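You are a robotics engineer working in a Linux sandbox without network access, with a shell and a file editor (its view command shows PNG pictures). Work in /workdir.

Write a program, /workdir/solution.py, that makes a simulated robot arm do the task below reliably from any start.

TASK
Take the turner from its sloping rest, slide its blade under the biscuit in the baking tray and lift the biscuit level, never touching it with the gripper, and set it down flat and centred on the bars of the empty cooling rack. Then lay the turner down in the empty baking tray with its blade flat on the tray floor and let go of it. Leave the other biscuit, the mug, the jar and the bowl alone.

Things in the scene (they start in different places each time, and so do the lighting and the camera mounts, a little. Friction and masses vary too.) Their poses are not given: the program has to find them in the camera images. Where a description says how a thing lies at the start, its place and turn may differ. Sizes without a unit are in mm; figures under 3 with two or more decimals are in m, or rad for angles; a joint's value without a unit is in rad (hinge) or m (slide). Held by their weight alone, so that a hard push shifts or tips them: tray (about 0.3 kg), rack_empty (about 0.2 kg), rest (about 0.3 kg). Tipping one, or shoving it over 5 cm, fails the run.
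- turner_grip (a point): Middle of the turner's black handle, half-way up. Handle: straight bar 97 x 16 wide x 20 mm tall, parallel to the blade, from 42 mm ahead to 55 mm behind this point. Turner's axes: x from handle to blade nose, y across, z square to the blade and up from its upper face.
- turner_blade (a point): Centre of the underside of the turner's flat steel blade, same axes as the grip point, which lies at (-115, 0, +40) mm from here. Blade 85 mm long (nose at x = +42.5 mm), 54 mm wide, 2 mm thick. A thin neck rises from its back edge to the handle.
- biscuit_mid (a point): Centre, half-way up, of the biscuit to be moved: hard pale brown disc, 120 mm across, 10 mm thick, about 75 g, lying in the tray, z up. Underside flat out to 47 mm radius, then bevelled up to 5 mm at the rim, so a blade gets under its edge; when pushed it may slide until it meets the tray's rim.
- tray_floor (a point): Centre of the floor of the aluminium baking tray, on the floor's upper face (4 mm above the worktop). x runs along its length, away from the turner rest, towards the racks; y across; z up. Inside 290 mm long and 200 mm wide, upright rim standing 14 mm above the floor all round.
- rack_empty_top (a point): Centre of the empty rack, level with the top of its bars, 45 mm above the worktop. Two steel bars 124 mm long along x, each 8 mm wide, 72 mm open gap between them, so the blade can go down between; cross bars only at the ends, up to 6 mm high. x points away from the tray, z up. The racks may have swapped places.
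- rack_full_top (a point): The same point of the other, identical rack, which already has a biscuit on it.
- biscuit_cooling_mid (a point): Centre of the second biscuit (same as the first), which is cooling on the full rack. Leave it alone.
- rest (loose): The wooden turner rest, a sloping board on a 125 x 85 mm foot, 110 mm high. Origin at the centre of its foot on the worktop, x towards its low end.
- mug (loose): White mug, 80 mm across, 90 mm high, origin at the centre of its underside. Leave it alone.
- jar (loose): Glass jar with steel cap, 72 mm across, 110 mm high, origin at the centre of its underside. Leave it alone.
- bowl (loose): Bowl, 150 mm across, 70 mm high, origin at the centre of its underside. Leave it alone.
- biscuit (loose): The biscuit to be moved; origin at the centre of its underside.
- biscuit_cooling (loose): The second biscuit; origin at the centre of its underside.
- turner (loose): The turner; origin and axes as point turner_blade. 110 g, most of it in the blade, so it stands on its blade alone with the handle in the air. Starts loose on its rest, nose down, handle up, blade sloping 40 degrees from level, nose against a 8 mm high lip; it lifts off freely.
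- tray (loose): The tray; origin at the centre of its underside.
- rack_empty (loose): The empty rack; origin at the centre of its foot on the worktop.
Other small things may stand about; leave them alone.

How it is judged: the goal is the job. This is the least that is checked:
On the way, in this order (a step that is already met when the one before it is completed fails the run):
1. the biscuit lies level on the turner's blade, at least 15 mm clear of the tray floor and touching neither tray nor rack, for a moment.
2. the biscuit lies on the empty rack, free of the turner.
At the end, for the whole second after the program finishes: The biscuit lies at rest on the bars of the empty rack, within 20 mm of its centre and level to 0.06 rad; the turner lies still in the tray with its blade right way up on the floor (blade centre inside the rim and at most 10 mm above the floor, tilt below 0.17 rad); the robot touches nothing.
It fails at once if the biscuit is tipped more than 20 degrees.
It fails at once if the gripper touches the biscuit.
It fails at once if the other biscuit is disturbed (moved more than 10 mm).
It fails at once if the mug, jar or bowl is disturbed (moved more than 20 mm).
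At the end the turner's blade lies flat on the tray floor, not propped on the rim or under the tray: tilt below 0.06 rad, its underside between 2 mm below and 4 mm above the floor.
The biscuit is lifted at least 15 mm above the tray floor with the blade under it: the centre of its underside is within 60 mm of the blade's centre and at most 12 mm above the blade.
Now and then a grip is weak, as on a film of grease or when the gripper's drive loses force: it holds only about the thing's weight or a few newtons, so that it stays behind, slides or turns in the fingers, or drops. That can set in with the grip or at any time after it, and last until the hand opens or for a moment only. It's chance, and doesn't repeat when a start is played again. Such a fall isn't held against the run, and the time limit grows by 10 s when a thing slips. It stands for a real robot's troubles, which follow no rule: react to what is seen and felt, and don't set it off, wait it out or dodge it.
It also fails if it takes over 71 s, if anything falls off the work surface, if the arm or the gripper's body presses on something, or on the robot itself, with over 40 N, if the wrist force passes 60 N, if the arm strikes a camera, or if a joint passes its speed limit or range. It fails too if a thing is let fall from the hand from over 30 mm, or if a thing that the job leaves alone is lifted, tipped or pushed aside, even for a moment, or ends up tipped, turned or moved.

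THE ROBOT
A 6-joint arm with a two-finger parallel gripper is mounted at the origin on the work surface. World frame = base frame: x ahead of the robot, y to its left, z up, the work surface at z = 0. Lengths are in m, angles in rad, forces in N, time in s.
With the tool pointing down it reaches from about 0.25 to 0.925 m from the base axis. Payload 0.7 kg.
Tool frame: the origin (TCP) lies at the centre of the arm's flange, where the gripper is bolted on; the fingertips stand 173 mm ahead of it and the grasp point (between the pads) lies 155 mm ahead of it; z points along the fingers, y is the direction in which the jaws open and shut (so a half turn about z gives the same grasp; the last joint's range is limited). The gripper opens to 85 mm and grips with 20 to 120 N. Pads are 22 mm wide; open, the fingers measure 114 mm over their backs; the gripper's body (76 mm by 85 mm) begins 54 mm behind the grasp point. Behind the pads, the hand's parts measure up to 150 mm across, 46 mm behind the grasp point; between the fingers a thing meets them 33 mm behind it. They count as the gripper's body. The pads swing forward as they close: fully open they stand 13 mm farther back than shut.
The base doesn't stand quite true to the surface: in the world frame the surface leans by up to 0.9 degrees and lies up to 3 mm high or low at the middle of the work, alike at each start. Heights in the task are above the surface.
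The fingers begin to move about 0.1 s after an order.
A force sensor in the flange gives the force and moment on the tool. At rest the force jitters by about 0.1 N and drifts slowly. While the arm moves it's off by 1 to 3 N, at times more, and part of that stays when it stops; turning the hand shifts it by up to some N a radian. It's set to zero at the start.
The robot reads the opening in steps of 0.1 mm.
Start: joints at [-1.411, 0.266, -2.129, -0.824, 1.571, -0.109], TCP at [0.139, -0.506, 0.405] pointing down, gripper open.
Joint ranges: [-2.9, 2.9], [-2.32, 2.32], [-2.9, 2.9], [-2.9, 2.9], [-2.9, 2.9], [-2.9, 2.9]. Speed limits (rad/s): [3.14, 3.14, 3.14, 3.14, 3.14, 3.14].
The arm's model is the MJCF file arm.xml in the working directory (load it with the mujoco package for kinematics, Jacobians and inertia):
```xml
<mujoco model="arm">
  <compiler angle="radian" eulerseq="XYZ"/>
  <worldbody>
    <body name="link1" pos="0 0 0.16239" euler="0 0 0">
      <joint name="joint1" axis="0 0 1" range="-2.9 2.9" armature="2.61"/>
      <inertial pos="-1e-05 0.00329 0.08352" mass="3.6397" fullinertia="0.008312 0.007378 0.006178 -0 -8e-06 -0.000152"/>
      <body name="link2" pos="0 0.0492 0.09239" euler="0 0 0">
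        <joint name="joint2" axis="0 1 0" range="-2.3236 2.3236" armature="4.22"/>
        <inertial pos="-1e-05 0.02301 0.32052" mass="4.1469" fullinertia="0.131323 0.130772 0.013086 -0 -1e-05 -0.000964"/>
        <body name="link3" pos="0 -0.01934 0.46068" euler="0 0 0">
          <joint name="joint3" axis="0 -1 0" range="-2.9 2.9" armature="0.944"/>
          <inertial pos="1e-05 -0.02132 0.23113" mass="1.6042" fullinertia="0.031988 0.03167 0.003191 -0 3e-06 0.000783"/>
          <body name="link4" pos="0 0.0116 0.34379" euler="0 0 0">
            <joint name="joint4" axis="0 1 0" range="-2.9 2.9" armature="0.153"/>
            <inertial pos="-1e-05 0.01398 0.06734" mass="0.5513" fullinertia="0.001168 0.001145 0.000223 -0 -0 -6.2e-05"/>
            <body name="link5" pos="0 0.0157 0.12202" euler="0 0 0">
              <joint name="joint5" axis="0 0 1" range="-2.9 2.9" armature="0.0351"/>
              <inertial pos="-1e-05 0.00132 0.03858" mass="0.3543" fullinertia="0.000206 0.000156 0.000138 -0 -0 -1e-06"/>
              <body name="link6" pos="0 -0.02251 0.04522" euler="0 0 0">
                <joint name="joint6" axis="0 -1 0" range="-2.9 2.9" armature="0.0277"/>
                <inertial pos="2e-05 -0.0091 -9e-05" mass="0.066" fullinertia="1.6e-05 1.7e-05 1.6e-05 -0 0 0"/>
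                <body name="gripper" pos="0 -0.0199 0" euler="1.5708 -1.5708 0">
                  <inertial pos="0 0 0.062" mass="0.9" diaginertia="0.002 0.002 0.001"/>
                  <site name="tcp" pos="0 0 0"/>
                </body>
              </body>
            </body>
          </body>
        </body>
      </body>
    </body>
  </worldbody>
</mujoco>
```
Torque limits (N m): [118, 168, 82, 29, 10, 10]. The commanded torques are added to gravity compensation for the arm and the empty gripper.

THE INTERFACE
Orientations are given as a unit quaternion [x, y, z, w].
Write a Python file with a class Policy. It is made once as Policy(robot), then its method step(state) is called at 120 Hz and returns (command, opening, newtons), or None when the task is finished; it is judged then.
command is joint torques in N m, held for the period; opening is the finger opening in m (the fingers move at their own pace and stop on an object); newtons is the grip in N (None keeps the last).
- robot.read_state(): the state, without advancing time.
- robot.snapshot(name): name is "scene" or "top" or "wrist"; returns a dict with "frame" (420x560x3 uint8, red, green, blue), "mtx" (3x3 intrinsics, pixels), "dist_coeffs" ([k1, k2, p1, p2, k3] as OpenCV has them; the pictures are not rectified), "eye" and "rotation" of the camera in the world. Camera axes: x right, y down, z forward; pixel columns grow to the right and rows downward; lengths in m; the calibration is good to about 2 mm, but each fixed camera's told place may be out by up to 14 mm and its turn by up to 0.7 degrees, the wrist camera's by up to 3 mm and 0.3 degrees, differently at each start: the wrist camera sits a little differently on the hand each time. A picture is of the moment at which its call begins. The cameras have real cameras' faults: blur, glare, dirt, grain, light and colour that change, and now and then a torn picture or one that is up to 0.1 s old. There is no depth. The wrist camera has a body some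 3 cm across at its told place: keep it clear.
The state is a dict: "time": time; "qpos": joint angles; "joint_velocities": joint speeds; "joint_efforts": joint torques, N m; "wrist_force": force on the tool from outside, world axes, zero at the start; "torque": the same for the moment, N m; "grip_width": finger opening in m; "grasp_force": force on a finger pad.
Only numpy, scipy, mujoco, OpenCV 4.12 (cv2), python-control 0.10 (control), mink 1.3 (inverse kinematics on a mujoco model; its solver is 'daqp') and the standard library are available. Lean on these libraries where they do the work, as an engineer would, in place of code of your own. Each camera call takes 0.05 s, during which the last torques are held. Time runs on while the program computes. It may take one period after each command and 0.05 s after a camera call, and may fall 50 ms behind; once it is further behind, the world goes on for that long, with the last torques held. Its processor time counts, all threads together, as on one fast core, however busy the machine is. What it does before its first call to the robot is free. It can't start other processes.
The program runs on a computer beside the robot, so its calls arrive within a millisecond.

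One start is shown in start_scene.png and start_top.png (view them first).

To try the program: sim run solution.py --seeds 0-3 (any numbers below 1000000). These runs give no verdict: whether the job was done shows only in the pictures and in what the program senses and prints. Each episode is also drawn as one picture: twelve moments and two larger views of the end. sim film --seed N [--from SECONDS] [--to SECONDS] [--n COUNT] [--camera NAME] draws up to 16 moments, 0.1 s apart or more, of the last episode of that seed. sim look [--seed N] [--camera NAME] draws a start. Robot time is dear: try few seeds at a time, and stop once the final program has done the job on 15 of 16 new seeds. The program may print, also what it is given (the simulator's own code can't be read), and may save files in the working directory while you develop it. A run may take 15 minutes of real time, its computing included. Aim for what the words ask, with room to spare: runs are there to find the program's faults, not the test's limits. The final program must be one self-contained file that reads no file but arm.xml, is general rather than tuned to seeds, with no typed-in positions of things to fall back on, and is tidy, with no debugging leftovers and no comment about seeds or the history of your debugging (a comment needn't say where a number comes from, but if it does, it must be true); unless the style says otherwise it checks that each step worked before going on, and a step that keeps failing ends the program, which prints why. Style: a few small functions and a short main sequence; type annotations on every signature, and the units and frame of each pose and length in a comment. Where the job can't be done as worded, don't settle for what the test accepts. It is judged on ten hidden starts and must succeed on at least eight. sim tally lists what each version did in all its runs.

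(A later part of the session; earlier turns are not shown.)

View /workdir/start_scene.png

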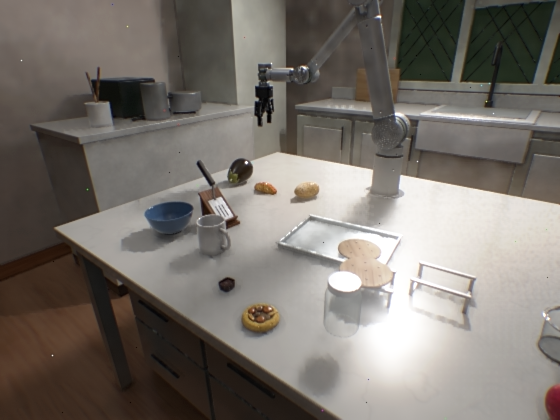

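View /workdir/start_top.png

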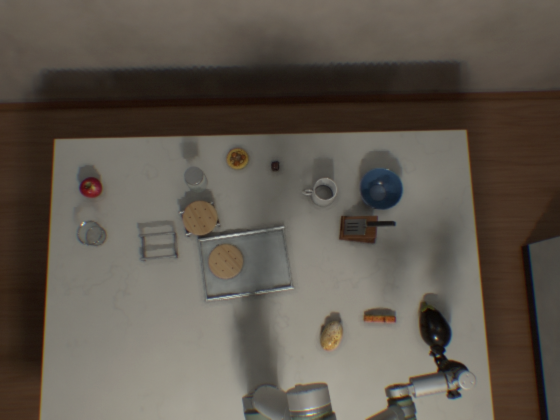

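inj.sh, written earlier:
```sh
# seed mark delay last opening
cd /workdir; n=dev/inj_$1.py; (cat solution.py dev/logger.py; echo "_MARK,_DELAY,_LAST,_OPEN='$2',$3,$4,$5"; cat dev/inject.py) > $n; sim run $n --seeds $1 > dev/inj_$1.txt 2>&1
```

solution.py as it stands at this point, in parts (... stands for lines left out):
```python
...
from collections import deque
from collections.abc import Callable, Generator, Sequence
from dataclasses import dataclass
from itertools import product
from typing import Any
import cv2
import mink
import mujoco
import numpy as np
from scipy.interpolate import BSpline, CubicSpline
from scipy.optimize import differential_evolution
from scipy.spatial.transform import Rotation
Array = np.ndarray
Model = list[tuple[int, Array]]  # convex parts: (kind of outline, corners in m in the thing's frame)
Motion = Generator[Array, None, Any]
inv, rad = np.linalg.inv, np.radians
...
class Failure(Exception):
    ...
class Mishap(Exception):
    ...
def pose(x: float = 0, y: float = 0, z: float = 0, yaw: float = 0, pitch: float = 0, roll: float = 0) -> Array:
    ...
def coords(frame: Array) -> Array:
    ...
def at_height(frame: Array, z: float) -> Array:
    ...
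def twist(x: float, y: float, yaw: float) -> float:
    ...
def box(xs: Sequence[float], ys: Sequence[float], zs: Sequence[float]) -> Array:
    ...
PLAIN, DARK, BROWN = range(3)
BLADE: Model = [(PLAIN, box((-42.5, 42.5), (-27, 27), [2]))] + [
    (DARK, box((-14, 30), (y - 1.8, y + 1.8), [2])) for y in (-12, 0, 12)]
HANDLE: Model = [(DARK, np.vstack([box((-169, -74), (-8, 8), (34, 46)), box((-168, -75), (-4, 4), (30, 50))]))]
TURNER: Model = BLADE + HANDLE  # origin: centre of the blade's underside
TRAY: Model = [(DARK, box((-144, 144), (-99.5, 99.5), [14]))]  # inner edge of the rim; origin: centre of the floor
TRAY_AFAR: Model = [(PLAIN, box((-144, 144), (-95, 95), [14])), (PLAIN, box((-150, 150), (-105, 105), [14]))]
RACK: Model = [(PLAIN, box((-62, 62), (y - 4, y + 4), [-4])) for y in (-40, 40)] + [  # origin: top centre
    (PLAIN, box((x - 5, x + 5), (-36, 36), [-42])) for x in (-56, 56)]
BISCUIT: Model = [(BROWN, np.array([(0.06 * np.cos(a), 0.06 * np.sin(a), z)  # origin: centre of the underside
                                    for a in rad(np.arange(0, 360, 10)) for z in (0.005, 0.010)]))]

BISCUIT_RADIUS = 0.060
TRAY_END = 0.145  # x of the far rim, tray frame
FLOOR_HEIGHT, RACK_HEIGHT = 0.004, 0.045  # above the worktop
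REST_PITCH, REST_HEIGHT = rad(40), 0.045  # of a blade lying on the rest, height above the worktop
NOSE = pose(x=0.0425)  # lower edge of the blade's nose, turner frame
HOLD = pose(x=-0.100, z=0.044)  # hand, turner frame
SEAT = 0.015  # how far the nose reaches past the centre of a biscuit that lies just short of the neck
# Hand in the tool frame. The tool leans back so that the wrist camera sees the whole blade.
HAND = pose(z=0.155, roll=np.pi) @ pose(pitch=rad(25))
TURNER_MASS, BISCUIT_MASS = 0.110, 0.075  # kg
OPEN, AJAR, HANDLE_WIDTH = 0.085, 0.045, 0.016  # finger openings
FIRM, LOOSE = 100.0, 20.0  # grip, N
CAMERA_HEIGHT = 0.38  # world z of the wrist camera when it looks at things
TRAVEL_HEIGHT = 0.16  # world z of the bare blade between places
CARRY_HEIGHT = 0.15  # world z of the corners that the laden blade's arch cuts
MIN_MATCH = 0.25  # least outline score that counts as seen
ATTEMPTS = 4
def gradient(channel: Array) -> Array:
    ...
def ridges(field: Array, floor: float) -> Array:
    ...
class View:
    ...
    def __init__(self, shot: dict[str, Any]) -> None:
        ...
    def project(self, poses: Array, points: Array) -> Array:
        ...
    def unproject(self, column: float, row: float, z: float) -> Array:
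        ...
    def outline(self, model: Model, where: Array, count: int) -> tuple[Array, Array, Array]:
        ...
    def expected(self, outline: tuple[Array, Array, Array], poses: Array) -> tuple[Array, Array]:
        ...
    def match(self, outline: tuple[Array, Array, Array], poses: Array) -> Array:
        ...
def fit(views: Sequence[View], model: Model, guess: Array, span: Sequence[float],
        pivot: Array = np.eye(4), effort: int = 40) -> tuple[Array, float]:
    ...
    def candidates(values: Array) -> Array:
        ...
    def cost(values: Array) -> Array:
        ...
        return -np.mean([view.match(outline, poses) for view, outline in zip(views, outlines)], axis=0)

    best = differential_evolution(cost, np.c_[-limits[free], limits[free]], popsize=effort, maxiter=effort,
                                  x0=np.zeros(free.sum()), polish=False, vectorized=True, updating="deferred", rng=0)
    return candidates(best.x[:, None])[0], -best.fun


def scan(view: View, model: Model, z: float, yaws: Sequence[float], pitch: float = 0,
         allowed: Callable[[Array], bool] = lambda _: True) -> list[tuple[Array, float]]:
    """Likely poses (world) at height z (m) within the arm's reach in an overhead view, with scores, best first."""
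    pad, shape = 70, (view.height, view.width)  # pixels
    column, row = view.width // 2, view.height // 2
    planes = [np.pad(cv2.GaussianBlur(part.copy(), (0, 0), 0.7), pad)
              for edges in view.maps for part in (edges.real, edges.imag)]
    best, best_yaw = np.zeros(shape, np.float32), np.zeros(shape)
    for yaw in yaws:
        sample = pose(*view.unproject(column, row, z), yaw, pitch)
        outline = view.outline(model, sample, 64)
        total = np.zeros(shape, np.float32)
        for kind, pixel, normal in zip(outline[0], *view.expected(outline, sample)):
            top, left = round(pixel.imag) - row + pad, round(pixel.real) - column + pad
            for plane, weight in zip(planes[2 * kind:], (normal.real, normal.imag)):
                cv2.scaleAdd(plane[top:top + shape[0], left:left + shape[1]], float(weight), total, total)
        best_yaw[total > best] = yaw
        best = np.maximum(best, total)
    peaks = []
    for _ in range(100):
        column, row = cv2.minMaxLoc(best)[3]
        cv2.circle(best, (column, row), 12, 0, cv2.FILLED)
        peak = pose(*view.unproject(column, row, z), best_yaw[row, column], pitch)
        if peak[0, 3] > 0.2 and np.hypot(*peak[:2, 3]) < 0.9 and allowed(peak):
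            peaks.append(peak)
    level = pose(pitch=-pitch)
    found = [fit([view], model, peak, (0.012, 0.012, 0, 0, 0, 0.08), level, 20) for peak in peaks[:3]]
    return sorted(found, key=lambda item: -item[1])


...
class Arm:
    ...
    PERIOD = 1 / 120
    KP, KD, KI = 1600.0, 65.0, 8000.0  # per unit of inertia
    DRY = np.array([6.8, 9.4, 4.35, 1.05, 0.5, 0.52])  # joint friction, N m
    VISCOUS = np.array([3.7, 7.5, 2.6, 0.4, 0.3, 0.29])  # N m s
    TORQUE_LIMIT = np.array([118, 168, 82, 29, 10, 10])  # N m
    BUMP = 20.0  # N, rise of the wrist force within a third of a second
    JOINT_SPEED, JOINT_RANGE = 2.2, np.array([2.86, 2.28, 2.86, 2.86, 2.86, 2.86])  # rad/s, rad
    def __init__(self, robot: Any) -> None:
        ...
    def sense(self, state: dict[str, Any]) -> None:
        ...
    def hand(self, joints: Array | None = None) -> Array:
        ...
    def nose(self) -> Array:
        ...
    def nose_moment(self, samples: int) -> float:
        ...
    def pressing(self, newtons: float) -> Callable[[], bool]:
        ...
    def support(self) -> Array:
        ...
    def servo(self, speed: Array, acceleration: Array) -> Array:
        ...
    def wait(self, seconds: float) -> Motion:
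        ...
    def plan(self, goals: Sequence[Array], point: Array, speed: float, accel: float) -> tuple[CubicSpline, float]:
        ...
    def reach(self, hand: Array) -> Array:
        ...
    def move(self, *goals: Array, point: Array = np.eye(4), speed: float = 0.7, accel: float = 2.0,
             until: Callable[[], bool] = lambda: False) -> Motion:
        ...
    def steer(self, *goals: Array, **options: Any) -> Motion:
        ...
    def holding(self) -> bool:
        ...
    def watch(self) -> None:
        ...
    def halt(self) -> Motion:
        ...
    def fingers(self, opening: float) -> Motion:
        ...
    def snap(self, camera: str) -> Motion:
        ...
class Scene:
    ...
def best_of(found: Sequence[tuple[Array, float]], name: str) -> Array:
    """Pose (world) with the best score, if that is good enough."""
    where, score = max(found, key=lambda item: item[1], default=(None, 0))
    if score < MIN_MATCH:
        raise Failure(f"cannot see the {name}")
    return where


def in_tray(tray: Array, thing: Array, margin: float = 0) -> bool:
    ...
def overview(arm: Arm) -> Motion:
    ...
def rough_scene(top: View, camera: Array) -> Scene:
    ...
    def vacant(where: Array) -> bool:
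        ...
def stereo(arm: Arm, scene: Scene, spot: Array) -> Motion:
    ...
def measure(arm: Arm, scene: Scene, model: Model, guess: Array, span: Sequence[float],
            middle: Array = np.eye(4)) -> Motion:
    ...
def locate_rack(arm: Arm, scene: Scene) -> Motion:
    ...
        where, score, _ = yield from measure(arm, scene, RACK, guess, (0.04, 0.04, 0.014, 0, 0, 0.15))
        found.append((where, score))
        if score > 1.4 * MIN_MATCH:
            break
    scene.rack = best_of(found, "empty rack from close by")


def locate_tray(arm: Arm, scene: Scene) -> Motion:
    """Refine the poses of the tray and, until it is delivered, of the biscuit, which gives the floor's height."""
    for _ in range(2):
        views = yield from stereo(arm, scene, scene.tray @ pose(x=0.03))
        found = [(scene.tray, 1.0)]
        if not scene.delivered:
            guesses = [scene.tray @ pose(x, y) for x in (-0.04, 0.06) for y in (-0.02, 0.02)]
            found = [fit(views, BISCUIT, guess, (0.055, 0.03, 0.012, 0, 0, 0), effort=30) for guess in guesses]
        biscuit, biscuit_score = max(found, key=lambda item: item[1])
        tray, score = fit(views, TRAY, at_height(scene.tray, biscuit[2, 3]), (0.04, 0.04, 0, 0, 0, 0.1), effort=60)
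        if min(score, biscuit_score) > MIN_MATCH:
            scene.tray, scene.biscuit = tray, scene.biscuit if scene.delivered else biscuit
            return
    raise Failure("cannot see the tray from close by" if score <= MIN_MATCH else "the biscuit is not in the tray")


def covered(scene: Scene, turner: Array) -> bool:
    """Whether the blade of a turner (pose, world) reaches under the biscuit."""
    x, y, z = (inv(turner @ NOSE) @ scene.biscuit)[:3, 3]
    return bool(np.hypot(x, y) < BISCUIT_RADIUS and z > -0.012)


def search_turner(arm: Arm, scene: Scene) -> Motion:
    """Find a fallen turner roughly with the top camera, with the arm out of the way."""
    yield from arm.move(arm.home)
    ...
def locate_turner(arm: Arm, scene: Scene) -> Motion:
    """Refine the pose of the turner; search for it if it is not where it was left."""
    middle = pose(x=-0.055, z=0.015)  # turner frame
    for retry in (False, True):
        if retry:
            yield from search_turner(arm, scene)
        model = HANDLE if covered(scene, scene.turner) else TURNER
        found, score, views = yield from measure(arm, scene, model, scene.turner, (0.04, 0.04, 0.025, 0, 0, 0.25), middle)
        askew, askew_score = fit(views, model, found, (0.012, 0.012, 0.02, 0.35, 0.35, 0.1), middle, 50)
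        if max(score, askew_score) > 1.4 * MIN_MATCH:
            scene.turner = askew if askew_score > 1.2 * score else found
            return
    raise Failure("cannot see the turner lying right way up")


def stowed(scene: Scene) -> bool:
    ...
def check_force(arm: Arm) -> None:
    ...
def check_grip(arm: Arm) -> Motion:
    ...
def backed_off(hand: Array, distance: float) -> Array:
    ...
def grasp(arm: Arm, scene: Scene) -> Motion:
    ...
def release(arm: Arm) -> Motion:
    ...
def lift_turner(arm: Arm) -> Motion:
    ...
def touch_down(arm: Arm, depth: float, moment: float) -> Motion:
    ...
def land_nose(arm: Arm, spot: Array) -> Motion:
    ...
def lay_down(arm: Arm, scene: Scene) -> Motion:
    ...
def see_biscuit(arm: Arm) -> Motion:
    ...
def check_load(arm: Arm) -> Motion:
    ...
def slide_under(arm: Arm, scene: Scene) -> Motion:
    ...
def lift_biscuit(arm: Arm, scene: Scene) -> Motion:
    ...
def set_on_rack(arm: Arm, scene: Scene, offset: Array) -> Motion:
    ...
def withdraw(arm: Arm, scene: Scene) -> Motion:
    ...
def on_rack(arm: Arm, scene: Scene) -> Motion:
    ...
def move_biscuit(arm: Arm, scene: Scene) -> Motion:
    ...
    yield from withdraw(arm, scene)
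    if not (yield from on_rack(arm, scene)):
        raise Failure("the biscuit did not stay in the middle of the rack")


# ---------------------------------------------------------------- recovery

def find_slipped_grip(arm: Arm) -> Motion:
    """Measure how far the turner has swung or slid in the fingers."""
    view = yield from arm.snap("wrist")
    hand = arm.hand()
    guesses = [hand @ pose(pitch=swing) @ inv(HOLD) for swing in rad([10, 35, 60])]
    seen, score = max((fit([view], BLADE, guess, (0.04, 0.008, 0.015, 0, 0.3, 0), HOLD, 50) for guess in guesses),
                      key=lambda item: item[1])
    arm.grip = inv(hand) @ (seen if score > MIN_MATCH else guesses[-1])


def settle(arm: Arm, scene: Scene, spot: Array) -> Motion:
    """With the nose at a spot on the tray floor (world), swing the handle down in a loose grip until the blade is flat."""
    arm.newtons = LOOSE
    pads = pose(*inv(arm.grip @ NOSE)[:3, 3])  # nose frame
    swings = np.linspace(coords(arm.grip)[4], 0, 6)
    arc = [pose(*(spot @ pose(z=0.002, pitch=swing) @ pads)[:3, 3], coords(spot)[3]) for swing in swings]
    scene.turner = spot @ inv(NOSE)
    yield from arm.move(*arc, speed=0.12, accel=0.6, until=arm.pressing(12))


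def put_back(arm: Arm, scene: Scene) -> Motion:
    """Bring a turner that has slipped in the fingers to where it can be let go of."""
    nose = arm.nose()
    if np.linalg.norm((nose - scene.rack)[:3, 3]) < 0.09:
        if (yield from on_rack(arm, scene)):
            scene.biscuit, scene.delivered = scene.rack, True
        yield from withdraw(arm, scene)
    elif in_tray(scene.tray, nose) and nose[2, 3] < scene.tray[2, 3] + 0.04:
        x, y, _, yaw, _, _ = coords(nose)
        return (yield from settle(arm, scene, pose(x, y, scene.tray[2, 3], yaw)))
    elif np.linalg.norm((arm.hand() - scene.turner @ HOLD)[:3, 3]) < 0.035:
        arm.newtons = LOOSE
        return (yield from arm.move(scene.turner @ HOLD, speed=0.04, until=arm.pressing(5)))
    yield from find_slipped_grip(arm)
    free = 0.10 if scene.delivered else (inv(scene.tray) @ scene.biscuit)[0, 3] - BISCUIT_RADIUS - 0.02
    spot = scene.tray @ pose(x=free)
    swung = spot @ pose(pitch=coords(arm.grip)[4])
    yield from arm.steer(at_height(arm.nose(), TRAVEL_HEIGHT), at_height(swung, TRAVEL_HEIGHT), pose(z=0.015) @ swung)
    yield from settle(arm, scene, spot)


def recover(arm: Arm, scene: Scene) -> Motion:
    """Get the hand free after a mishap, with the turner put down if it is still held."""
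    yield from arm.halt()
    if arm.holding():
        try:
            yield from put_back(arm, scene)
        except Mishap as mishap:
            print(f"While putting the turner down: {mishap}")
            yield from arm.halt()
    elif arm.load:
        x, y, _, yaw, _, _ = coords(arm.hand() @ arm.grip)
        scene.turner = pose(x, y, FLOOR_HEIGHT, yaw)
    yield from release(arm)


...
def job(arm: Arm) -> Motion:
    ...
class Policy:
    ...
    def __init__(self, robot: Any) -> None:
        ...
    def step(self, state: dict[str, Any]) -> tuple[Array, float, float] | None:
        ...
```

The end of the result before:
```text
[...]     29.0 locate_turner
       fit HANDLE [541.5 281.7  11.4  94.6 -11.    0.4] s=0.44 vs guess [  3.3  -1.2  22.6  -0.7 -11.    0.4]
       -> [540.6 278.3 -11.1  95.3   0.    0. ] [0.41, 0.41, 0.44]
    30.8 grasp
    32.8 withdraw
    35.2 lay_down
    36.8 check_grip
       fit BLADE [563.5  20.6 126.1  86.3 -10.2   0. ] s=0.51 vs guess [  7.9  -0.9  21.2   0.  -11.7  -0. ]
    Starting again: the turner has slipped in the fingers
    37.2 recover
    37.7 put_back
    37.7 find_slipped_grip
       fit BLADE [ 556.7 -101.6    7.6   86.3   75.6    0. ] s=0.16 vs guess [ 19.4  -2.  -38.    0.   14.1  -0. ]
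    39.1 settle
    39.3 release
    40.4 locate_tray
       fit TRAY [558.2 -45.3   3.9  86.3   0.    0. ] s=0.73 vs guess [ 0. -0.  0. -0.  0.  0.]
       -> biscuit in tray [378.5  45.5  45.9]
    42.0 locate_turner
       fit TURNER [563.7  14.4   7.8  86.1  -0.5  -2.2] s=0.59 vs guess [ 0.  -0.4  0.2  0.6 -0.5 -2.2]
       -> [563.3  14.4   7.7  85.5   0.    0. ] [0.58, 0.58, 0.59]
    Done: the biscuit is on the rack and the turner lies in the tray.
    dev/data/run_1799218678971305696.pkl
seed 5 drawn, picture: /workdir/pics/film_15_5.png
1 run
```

```bash
cd /workdir; python dev/show.py 8971305696; cp m.png m1.png; python dev/show.py 8971262996 9.8 13.6;  python -c "
import cv2,numpy as np
a=cv2.imread('m.png');b=cv2.imread('m1.png');cv2.imwrite('m.png',np.vstack([a[357:1071],b[1071:1785]]))"
```

View /workdir/m.png

View /workdir/p.png

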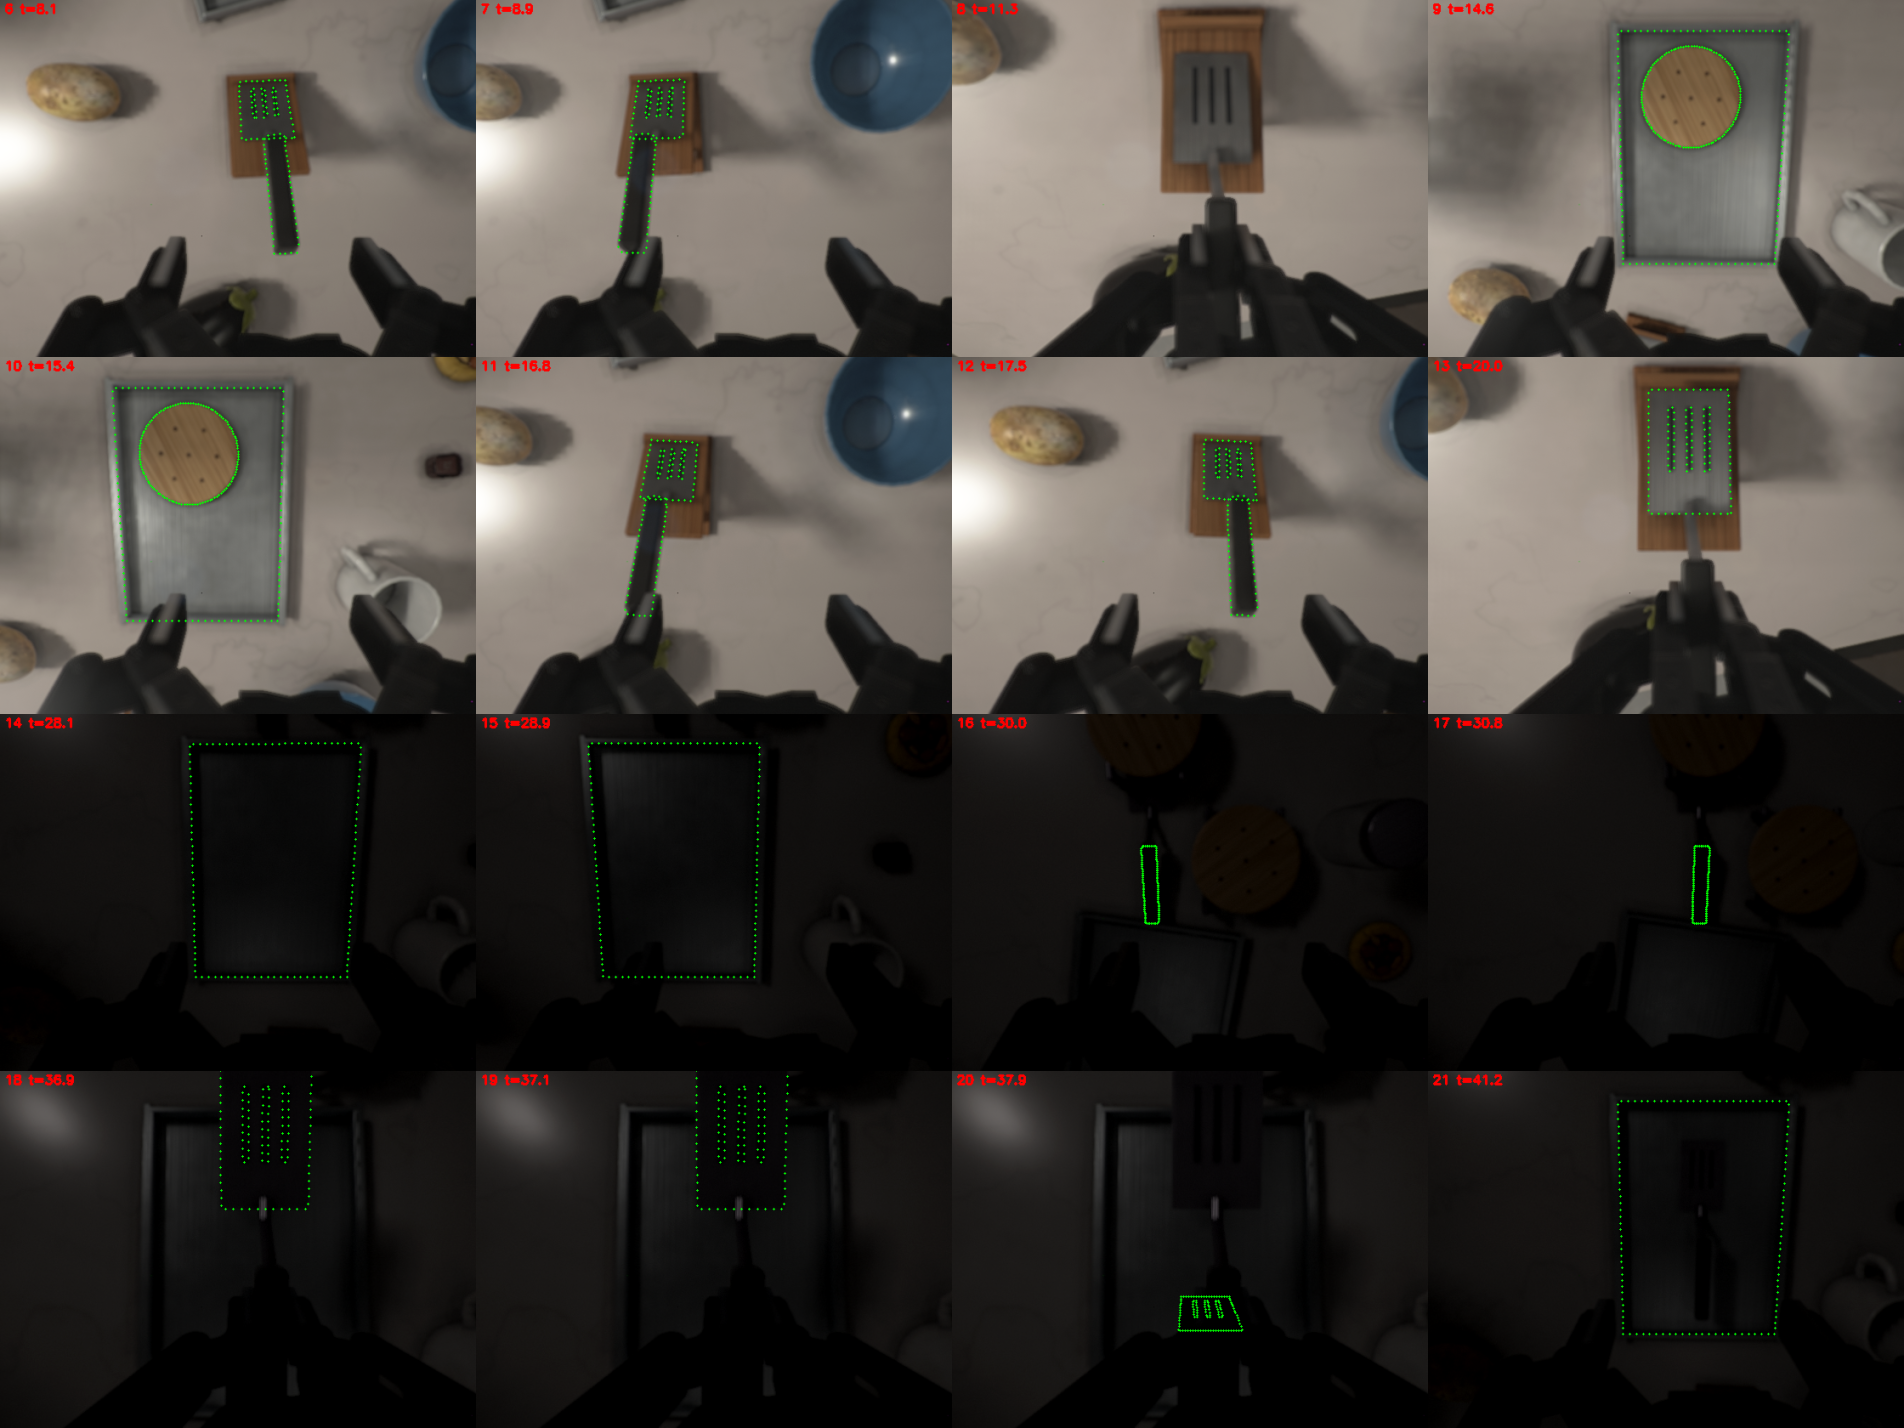

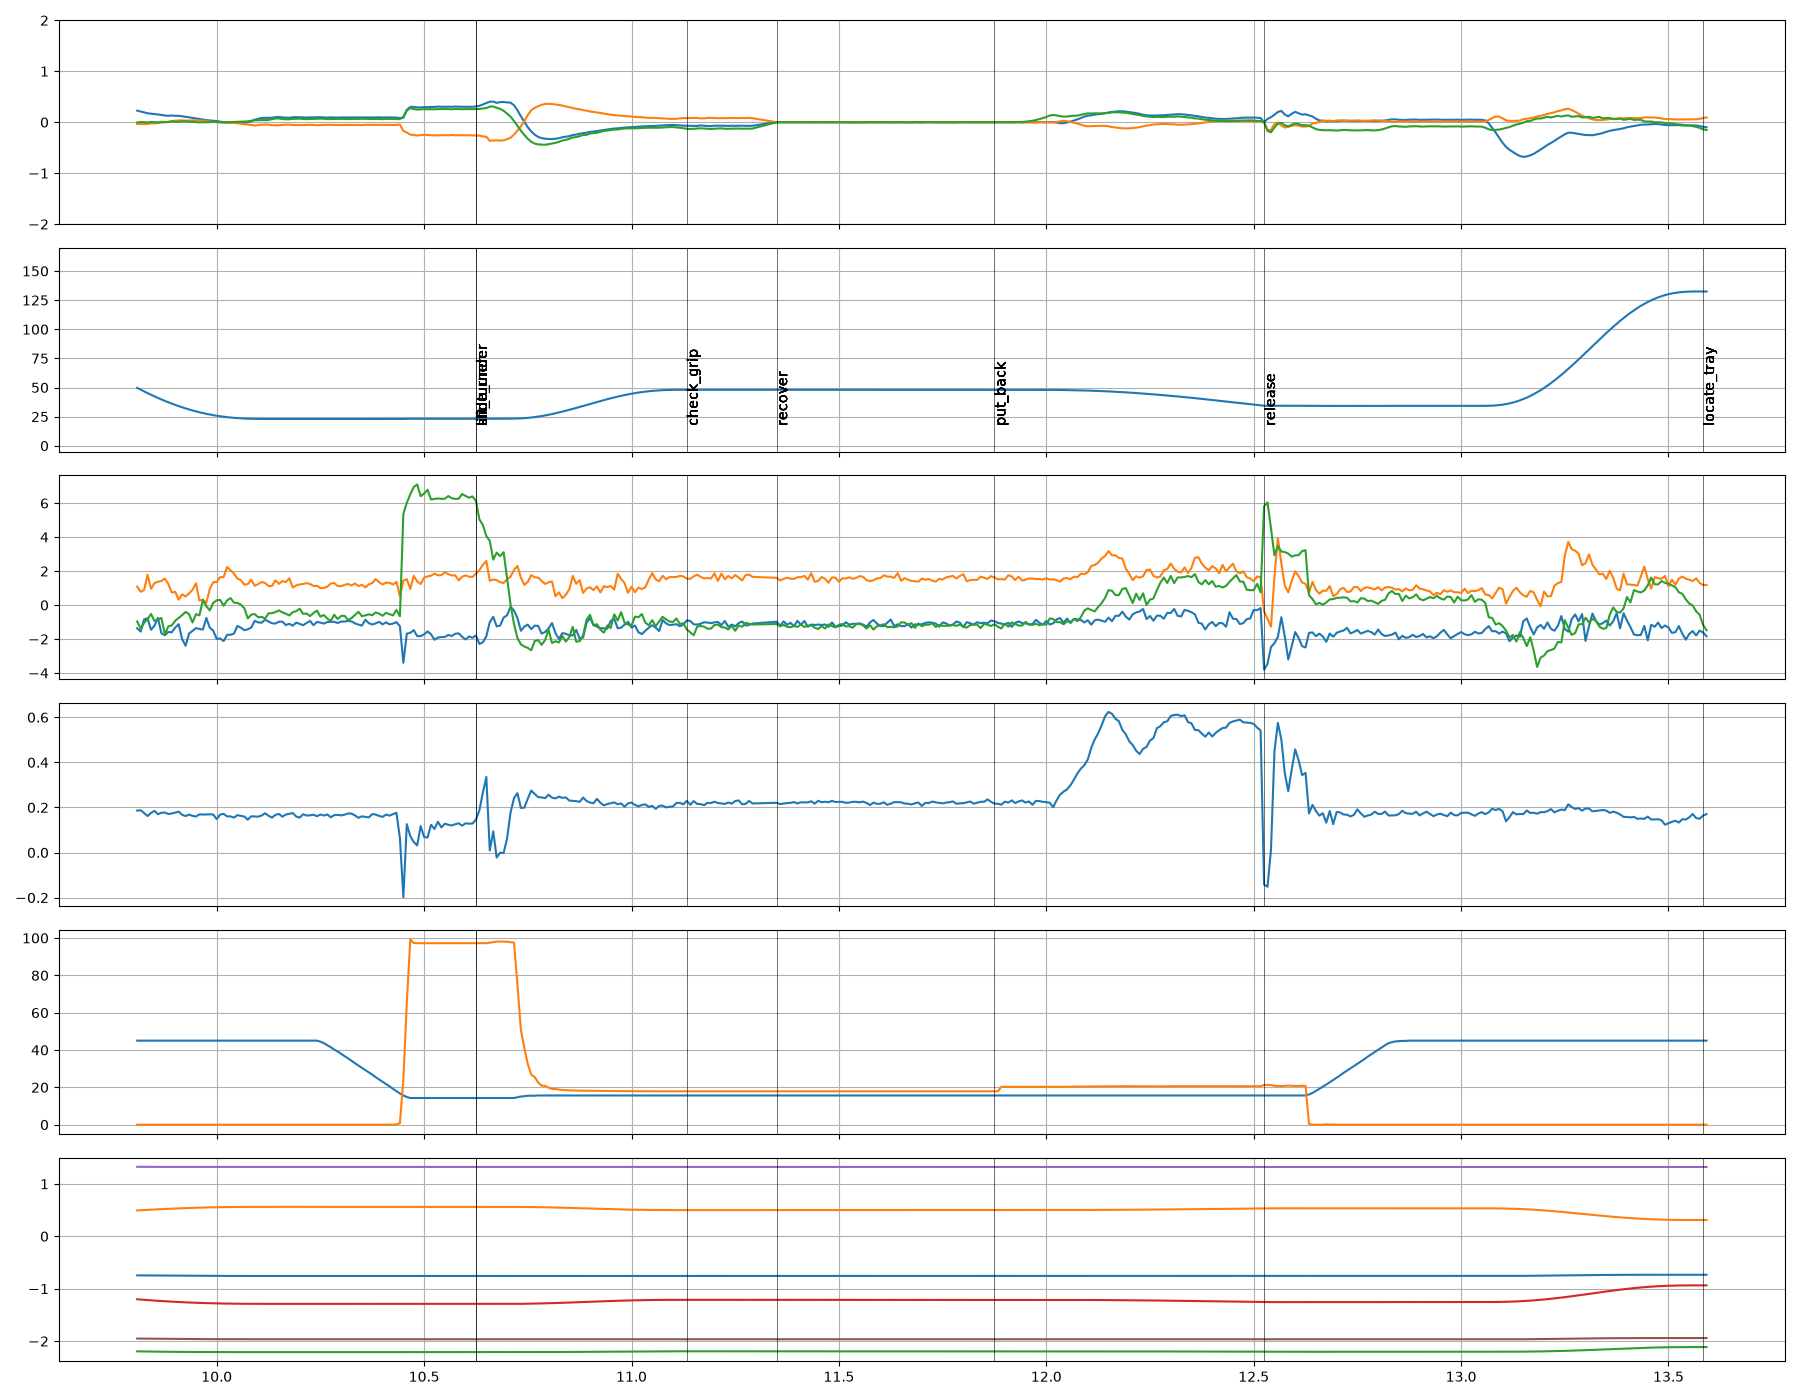

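```bash
cd /workdir; python - <<'E'
exec(open('dev/ed.py').read())
rep("rad(40), 0.045","rad(40), 0.050")
between("def locate_tray","def covered",'''def locate_tray(arm: Arm, scene: Scene) -> Motion:
    """Refine the poses of the tray and, until it is delivered, of the biscuit, which gives the floor's height."""
    for _ in range(2):
        views = yield from stereo(arm, scene, scene.tray @ pose(x=0.03))
        if not scene.delivered:
            guesses = [scene.tray @ pose(x, y) for x in (-0.04, 0.06) for y in (-0.025, 0.025)]
            found = [fit(views, BISCUIT, guess, (0.055, 0.035, 0.012, 0, 0, 0), effort=35) for guess in guesses]
            scene.biscuit, score = max(found, key=score_of)
            if score < MIN_MATCH:
                continue
            if not covered(scene, scene.turner):
                scene.tray = at_height(scene.tray, scene.biscuit[2, 3])
        tray, score = fit(views, TRAY, scene.tray, (0.04, 0.04, 0, 0, 0, 0.1), effort=60)
        if score > MIN_MATCH:
            scene.tray = tray
            return
    raise Failure("cannot see the tray" if scene.delivered else "cannot see the biscuit in the tray")


''')
rep('''def scan(view''','''def score_of(found: tuple[Array, float]) -> float:
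    """The score of a (pose, score) pair."""
    return found[1]


def scan(view''')
rep("key=lambda item: -item[1])","key=score_of, reverse=True)")
rep("max(found, key=lambda item: item[1], default","max(found, key=score_of, default")
between("        model = HANDLE if","    raise Failure(\"cannot see the turner lying",'''        model, roll = (HANDLE, 0) if covered(scene, scene.turner) else (TURNER, 0.35)  # a handle alone shows no roll
        found, score, views = yield from measure(arm, scene, model, scene.turner, (0.04, 0.04, 0.025, 0, 0, 0.25), middle)
        askew, askew_score = fit(views, model, found, (0.012, 0.012, 0.02, roll, 0.35, 0.1), middle, 50)
        if max(score, askew_score) > 1.3 * MIN_MATCH:
            as_expected = askew_score < 1.2 * score and abs((found - scene.turner)[2, 3]) < 0.010
            scene.turner = found if as_expected else askew
            return
''')
between("def find_slipped_grip","def recover",'''def find_slipped_grip(arm: Arm) -> Motion:
    """Measure how far the turner has swung or slid in the fingers; if unseen, it hangs behind them."""
    view = yield from arm.snap("wrist")
    hand = arm.hand()
    guesses = [hand @ pose(pitch=swing) @ inv(HOLD) for swing in rad([-10, 10, 35, 60])]
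    seen, score = max((fit([view], BLADE, guess, (0.04, 0.008, 0.008, 0, 0.25, 0), HOLD, 50) for guess in guesses),
                      key=score_of)
    arm.grip = inv(hand) @ (seen if score > MIN_MATCH else guesses[-1])


def settle(arm: Arm, scene: Scene, spot: Array) -> Motion:
    """With the nose at a spot on the tray floor (world), swing the handle down until the blade is flat.

    The hand turns with it a little; for the rest the handle pivots in a loose grip.
    """
    arm.newtons = LOOSE
    pads = pose(*inv(arm.grip @ NOSE)[:3, 3])  # nose frame
    swing, yaw = coords(arm.grip)[4], coords(spot)[3]
    arc = [pose(*(spot @ pose(z=0.002, pitch=(1 - done) * swing) @ pads)[:3, 3], yaw, -done * min(swing, rad(15)))
           for done in np.linspace(0, 1, 6)]
    scene.turner = spot @ inv(NOSE)
    yield from arm.move(*arc, speed=0.12, accel=0.6, until=arm.pressing(12))


def put_back(arm: Arm, scene: Scene) -> Motion:
    """Bring a turner that has slipped in the fingers to where it can be let go of."""
    nose = arm.nose()
    if np.linalg.norm((nose - scene.rack)[:3, 3]) < 0.09:
        if (yield from on_rack(arm, scene)):
            scene.biscuit, scene.delivered = scene.rack, True
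        yield from withdraw(arm, scene)
    elif in_tray(scene.tray, nose) and nose[2, 3] < scene.tray[2, 3] + 0.04:
        x, y, _, yaw, _, _ = coords(nose)
        return (yield from settle(arm, scene, pose(x, y, scene.tray[2, 3], yaw)))
    yield from find_slipped_grip(arm)
    if np.linalg.norm((arm.hand() - scene.turner @ HOLD)[:3, 3]) < 0.035:  # barely lifted: back to where it lay
        back = scene.turner @ pose(-0.002, 0, 0.002) @ NOSE
        return (yield from arm.steer(back, speed=0.05, until=arm.pressing(4)))
    free = 0.10 if scene.delivered else (inv(scene.tray) @ scene.biscuit)[0, 3] - BISCUIT_RADIUS - 0.02
    spot = scene.tray @ pose(x=free)
    swung = spot @ pose(pitch=coords(arm.grip)[4])
    yield from arm.steer(at_height(arm.nose(), TRAVEL_HEIGHT), at_height(swung, TRAVEL_HEIGHT), pose(z=0.025) @ swung)
    yield from settle(arm, scene, spot)


''')
save()
E
bash dev/inj.sh 6 lift_turner 2.2 99 0.0158 & bash dev/inj.sh 7 lift_turner 2.2 99 0.0163 & bash dev/inj.sh 8 lay_down 0.4 0.3 0.0159 & wait; for i in 6 7 8; do head -2 dev/inj_$i.txt; grep -B3 -A40 INJECT dev/inj_$i.txt; tail -4 dev/inj_$i.txt; done
```

```text
seed 6: ran (48.22 s, 1.84 s of it while the program computed)
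  peaks (forces smoothed over 0.04 s; joint_speed as a share of its limit): {'wrist_N': 6.59, 'joint_speed': 0.71}
    11.6 check_grip
       fit BLADE [ 516.3 -387.3   80.    98.    38.9    0.3] s=0.67 vs guess [ 0.8 -0.4  1.9  0.  -1.1 -0. ]
       -> grip [ 0.8 -0.4  0.   0.   0.   0. ] w 0.014144
    13.34 INJECT
    14.5 check_grip
    Starting again: the grip has gone weak
    14.7 recover
    15.2 put_back
    15.2 find_slipped_grip
       fit BLADE [463.9 -81.6  83.3  87.8  87.6  -0.1] s=0.21 vs guess [-11.3  -2.9 -16.   -0.   13.5   0. ]
    16.7 settle
    18.1 release
    19.2 locate_tray
       fit BISCUIT [469.7 148.3   7.6  88.    0.    0. ] s=0.63 vs guess [ 19.7 -17.    0.   -0.    0.    0. ]
       fit TRAY [474.9  68.1   7.6  87.9   0.    0. ] s=0.51 vs guess [-0.2 -0.1  0.  -0.   0.   0. ]
       -> biscuit in tray [80.  8.  0.]
    20.9 locate_turner
       fit TURNER [473.3  28.7   9.   88.3  -1.1  -1.4] s=0.43 vs guess [-0.  -0.3  0.9  0.4 -1.1 -1.4]
       -> [473.   28.7   8.1  87.9   0.    0. ] [0.43, 0.43, 0.43]
    22.8 grasp
    24.6 slide_under
    24.6 lift_turner
    25.1 check_grip
       fit BLADE [473.9  30.8  28.5  87.9   2.6  -0. ] s=0.52 vs guess [ 2.1 -0.8 -4.6 -0.   2.7 -0. ]
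       -> grip [-1.2 -0.4  0.   0.   0.   0. ] w 0.013872
    26.7 check_grip
       fit BLADE [465.5  38.4 118.   88.   14.1   0. ] s=0.61 vs guess [-1.8 -0.1 -0.1 -0.   0.1 -0. ]
       -> grip [-1.7 -0.2  0.   0.   0.   0. ] w 0.013872
    27.5 touch_down
       -> -0.3658110181285073 nose [467.4  80.3   7.8  88.   14.   -0. ]
    31.1 see_biscuit
       fit BISCUIT [471.2 153.9   8.8  88.    2.1   0. ] s=0.41 vs guess [-16.9  -1.3  -1.3  -0.    0.   -0. ]
       -> [30.6 -1.3 -1.3]
    31.5 see_biscuit
       fit BISCUIT [471.4 153.9   8.5  87.9   2.1   0. ] s=0.42 vs guess [-20.2  -1.5  -1.6   0.    0.   -0. ]
       -> [27.3 -1.5 -1.6]
    31.7 lift_biscuit
    32.6 see_biscuit
       fit BISCUIT [472.5 143.8  29.7  87.9   0.    0. ] s=0.43 vs guess [-20.3  -1.5  -1.7   0.    0.    0. ]
       -> [27.2 -1.5 -1.7]
    32.8 set_on_rack
    34.6 see_biscuit
       fit BISCUIT [370.5 333.6  57.3 100.2   0.   -0. ] s=0.42 vs guess [-20.1  -1.6  -2.3   0.    0.   -0. ]
       -> [27.4 -1.6 -2.3]
    Done: the biscuit is on the rack and the turner lies in the tray.
    dev/data/run_1799218897836344075.pkl
seed 6 drawn, picture: /workdir/pics/film_17_6.png
1 run
seed 7: ran (51.54 s, 2.04 s of it while the program computed)
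  peaks (forces smoothed over 0.04 s; joint_speed as a share of its limit): {'wrist_N': 7.17, 'joint_speed': 0.7}
    11.7 check_grip
       fit BLADE [ 440.9 -382.8   79.    71.6   38.2    0.6] s=0.70 vs guess [-0.3  1.2  3.2 -0.  -1.8 -0. ]
       -> grip [-0.1  1.2  0.   0.   0.   0. ] w 0.014144
    13.42 INJECT
    14.3 check_grip
    Starting again: the grip has gone weak
    14.5 recover
    15.0 put_back
    15.0 find_slipped_grip
       fit BLADE [ 418.9 -130.   100.6   85.5   67.    -0. ] s=0.17 vs guess [-27.6  -7.9   4.7  -0.   -7.   -0. ]
    16.7 settle
    18.7 release
    19.8 locate_tray
       fit BISCUIT [425.9  79.9   4.   85.5   0.    0. ] s=0.70 vs guess [-7.2 -2.6  0.1 -0.   0.   0. ]
       fit TRAY [443.2  22.4   4.   85.5   0.    0. ] s=0.54 vs guess [-3.1  0.5  0.   0.   0.   0. ]
       -> biscuit in tray [55.9 21.9  0. ]
    21.7 locate_turner
       fit TURNER [430.7 -61.2   5.9  63.   -2.3  -2.3] s=0.54 vs guess [ -0.3 -11.7   2.4  -4.6  -2.3  -2.3]
       -> [430.7 -61.2   5.9  63.   -2.3  -2.3] [0.17, 0.31, 0.54]
    24.9 grasp
    27.3 slide_under
    27.3 lift_turner
    27.9 check_grip
       fit BLADE [429.5 -60.1  30.   62.9  -1.7  -2.3] s=0.55 vs guess [ 0.3  1.7 -1.1  0.   0.6  0. ]
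       -> grip [0.1 1.7 0.  0.  0.  0. ] w 0.01428
    29.5 check_grip
       fit BLADE [417.6 -29.4 112.9  85.4  14.9  -0. ] s=0.67 vs guess [ 0.1  1.5 -1.6  0.   0.9 -0. ]
       -> grip [0.1 1.4 0.  0.  0.  0. ] w 0.01428
    30.3 touch_down
       -> -0.26668927527663844 nose [420.7  12.2   7.7  85.4  14.   -0. ]
    34.4 see_biscuit
       fit BISCUIT [428.6 109.7   6.7  85.5   2.1  -0. ] s=0.44 vs guess [-16.7  -0.3  -3.4   0.    0.   -0. ]
       -> [30.8 -0.3 -3.4]
    34.8 see_biscuit
       fit BISCUIT [428.7 109.5   7.   85.5   2.1   0. ] s=0.46 vs guess [-20.3  -0.6  -3.    0.    0.   -0. ]
       -> [27.2 -0.6 -3. ]
    35.0 lift_biscuit
    35.9 see_biscuit
       fit BISCUIT [432.2  99.3  27.9  85.4   0.    0. ] s=0.47 vs guess [-20.5  -0.6  -3.5   0.    0.    0. ]
       -> [27.  -0.6 -3.5]
    36.1 set_on_rack
    38.1 see_biscuit
       fit BISCUIT [402.5 377.9  54.9 108.5   0.   -0. ] s=0.45 vs guess [-20.2  -0.9  -4.1   0.    0.    0. ]
       -> [27.3 -0.9 -4.1]
    Done: the biscuit is on the rack and the turner lies in the tray.
    dev/data/run_1799218897832514052.pkl
seed 7 drawn, picture: /workdir/pics/film_16_7.png
1 run
seed 8: ran (48.41 s, 1.73 s of it while the program computed)
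  peaks (forces smoothed over 0.04 s; joint_speed as a share of its limit): {'wrist_N': 9.05, 'joint_speed': 0.53}
    38.4 on_rack
       fit BISCUIT [651.  293.4  47.1 103.    0.    0. ] s=0.47 vs guess [-0.3 -1.3 -6.5 -0.   0.   0. ]
    38.6 lay_down
    39.02 INJECT
    39.9 check_grip
       fit BLADE [504.4 -15.4  80.7  95.   18.7   0. ] s=0.18 vs guess [-36.6   4.1 -27.6   0.   17.2   0. ]
    Starting again: the turner has slipped in the fingers
    40.4 recover
    40.9 put_back
    40.9 find_slipped_grip
       fit BLADE [509.2 -27.7  43.4  95.   47.2   0. ] s=0.33 vs guess [ 20.5   0.4  34.1  -0.  -14.3   0. ]
    42.6 settle
    43.1 release
    44.2 locate_tray
       fit TRAY [509.5 -36.2   6.2  95.    0.    0. ] s=0.46 vs guess [0.1 0.  0.  0.  0.  0. ]
       -> biscuit in tray [ 316.1 -168.4   47.3]
    45.7 locate_turner
       fit TURNER [508.4  22.5   6.8  95.9  -2.   -6.6] s=0.46 vs guess [-0.1 -0.9 -0.5  2.3 -2.  -6.6]
       -> [507.5  22.6   7.3  93.6   0.    0. ] [0.45, 0.45, 0.46]
    Done: the biscuit is on the rack and the turner lies in the tray.
    dev/data/run_1799218897838418667.pkl
seed 8 drawn, picture: /workdir/pics/film_18_8.png
1 run
    Done: the biscuit is on the rack and the turner lies in the tray.
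    dev/data/run_1799218897838418667.pkl
seed 8 drawn, picture: /workdir/pics/film_18_8.png
1 run
```

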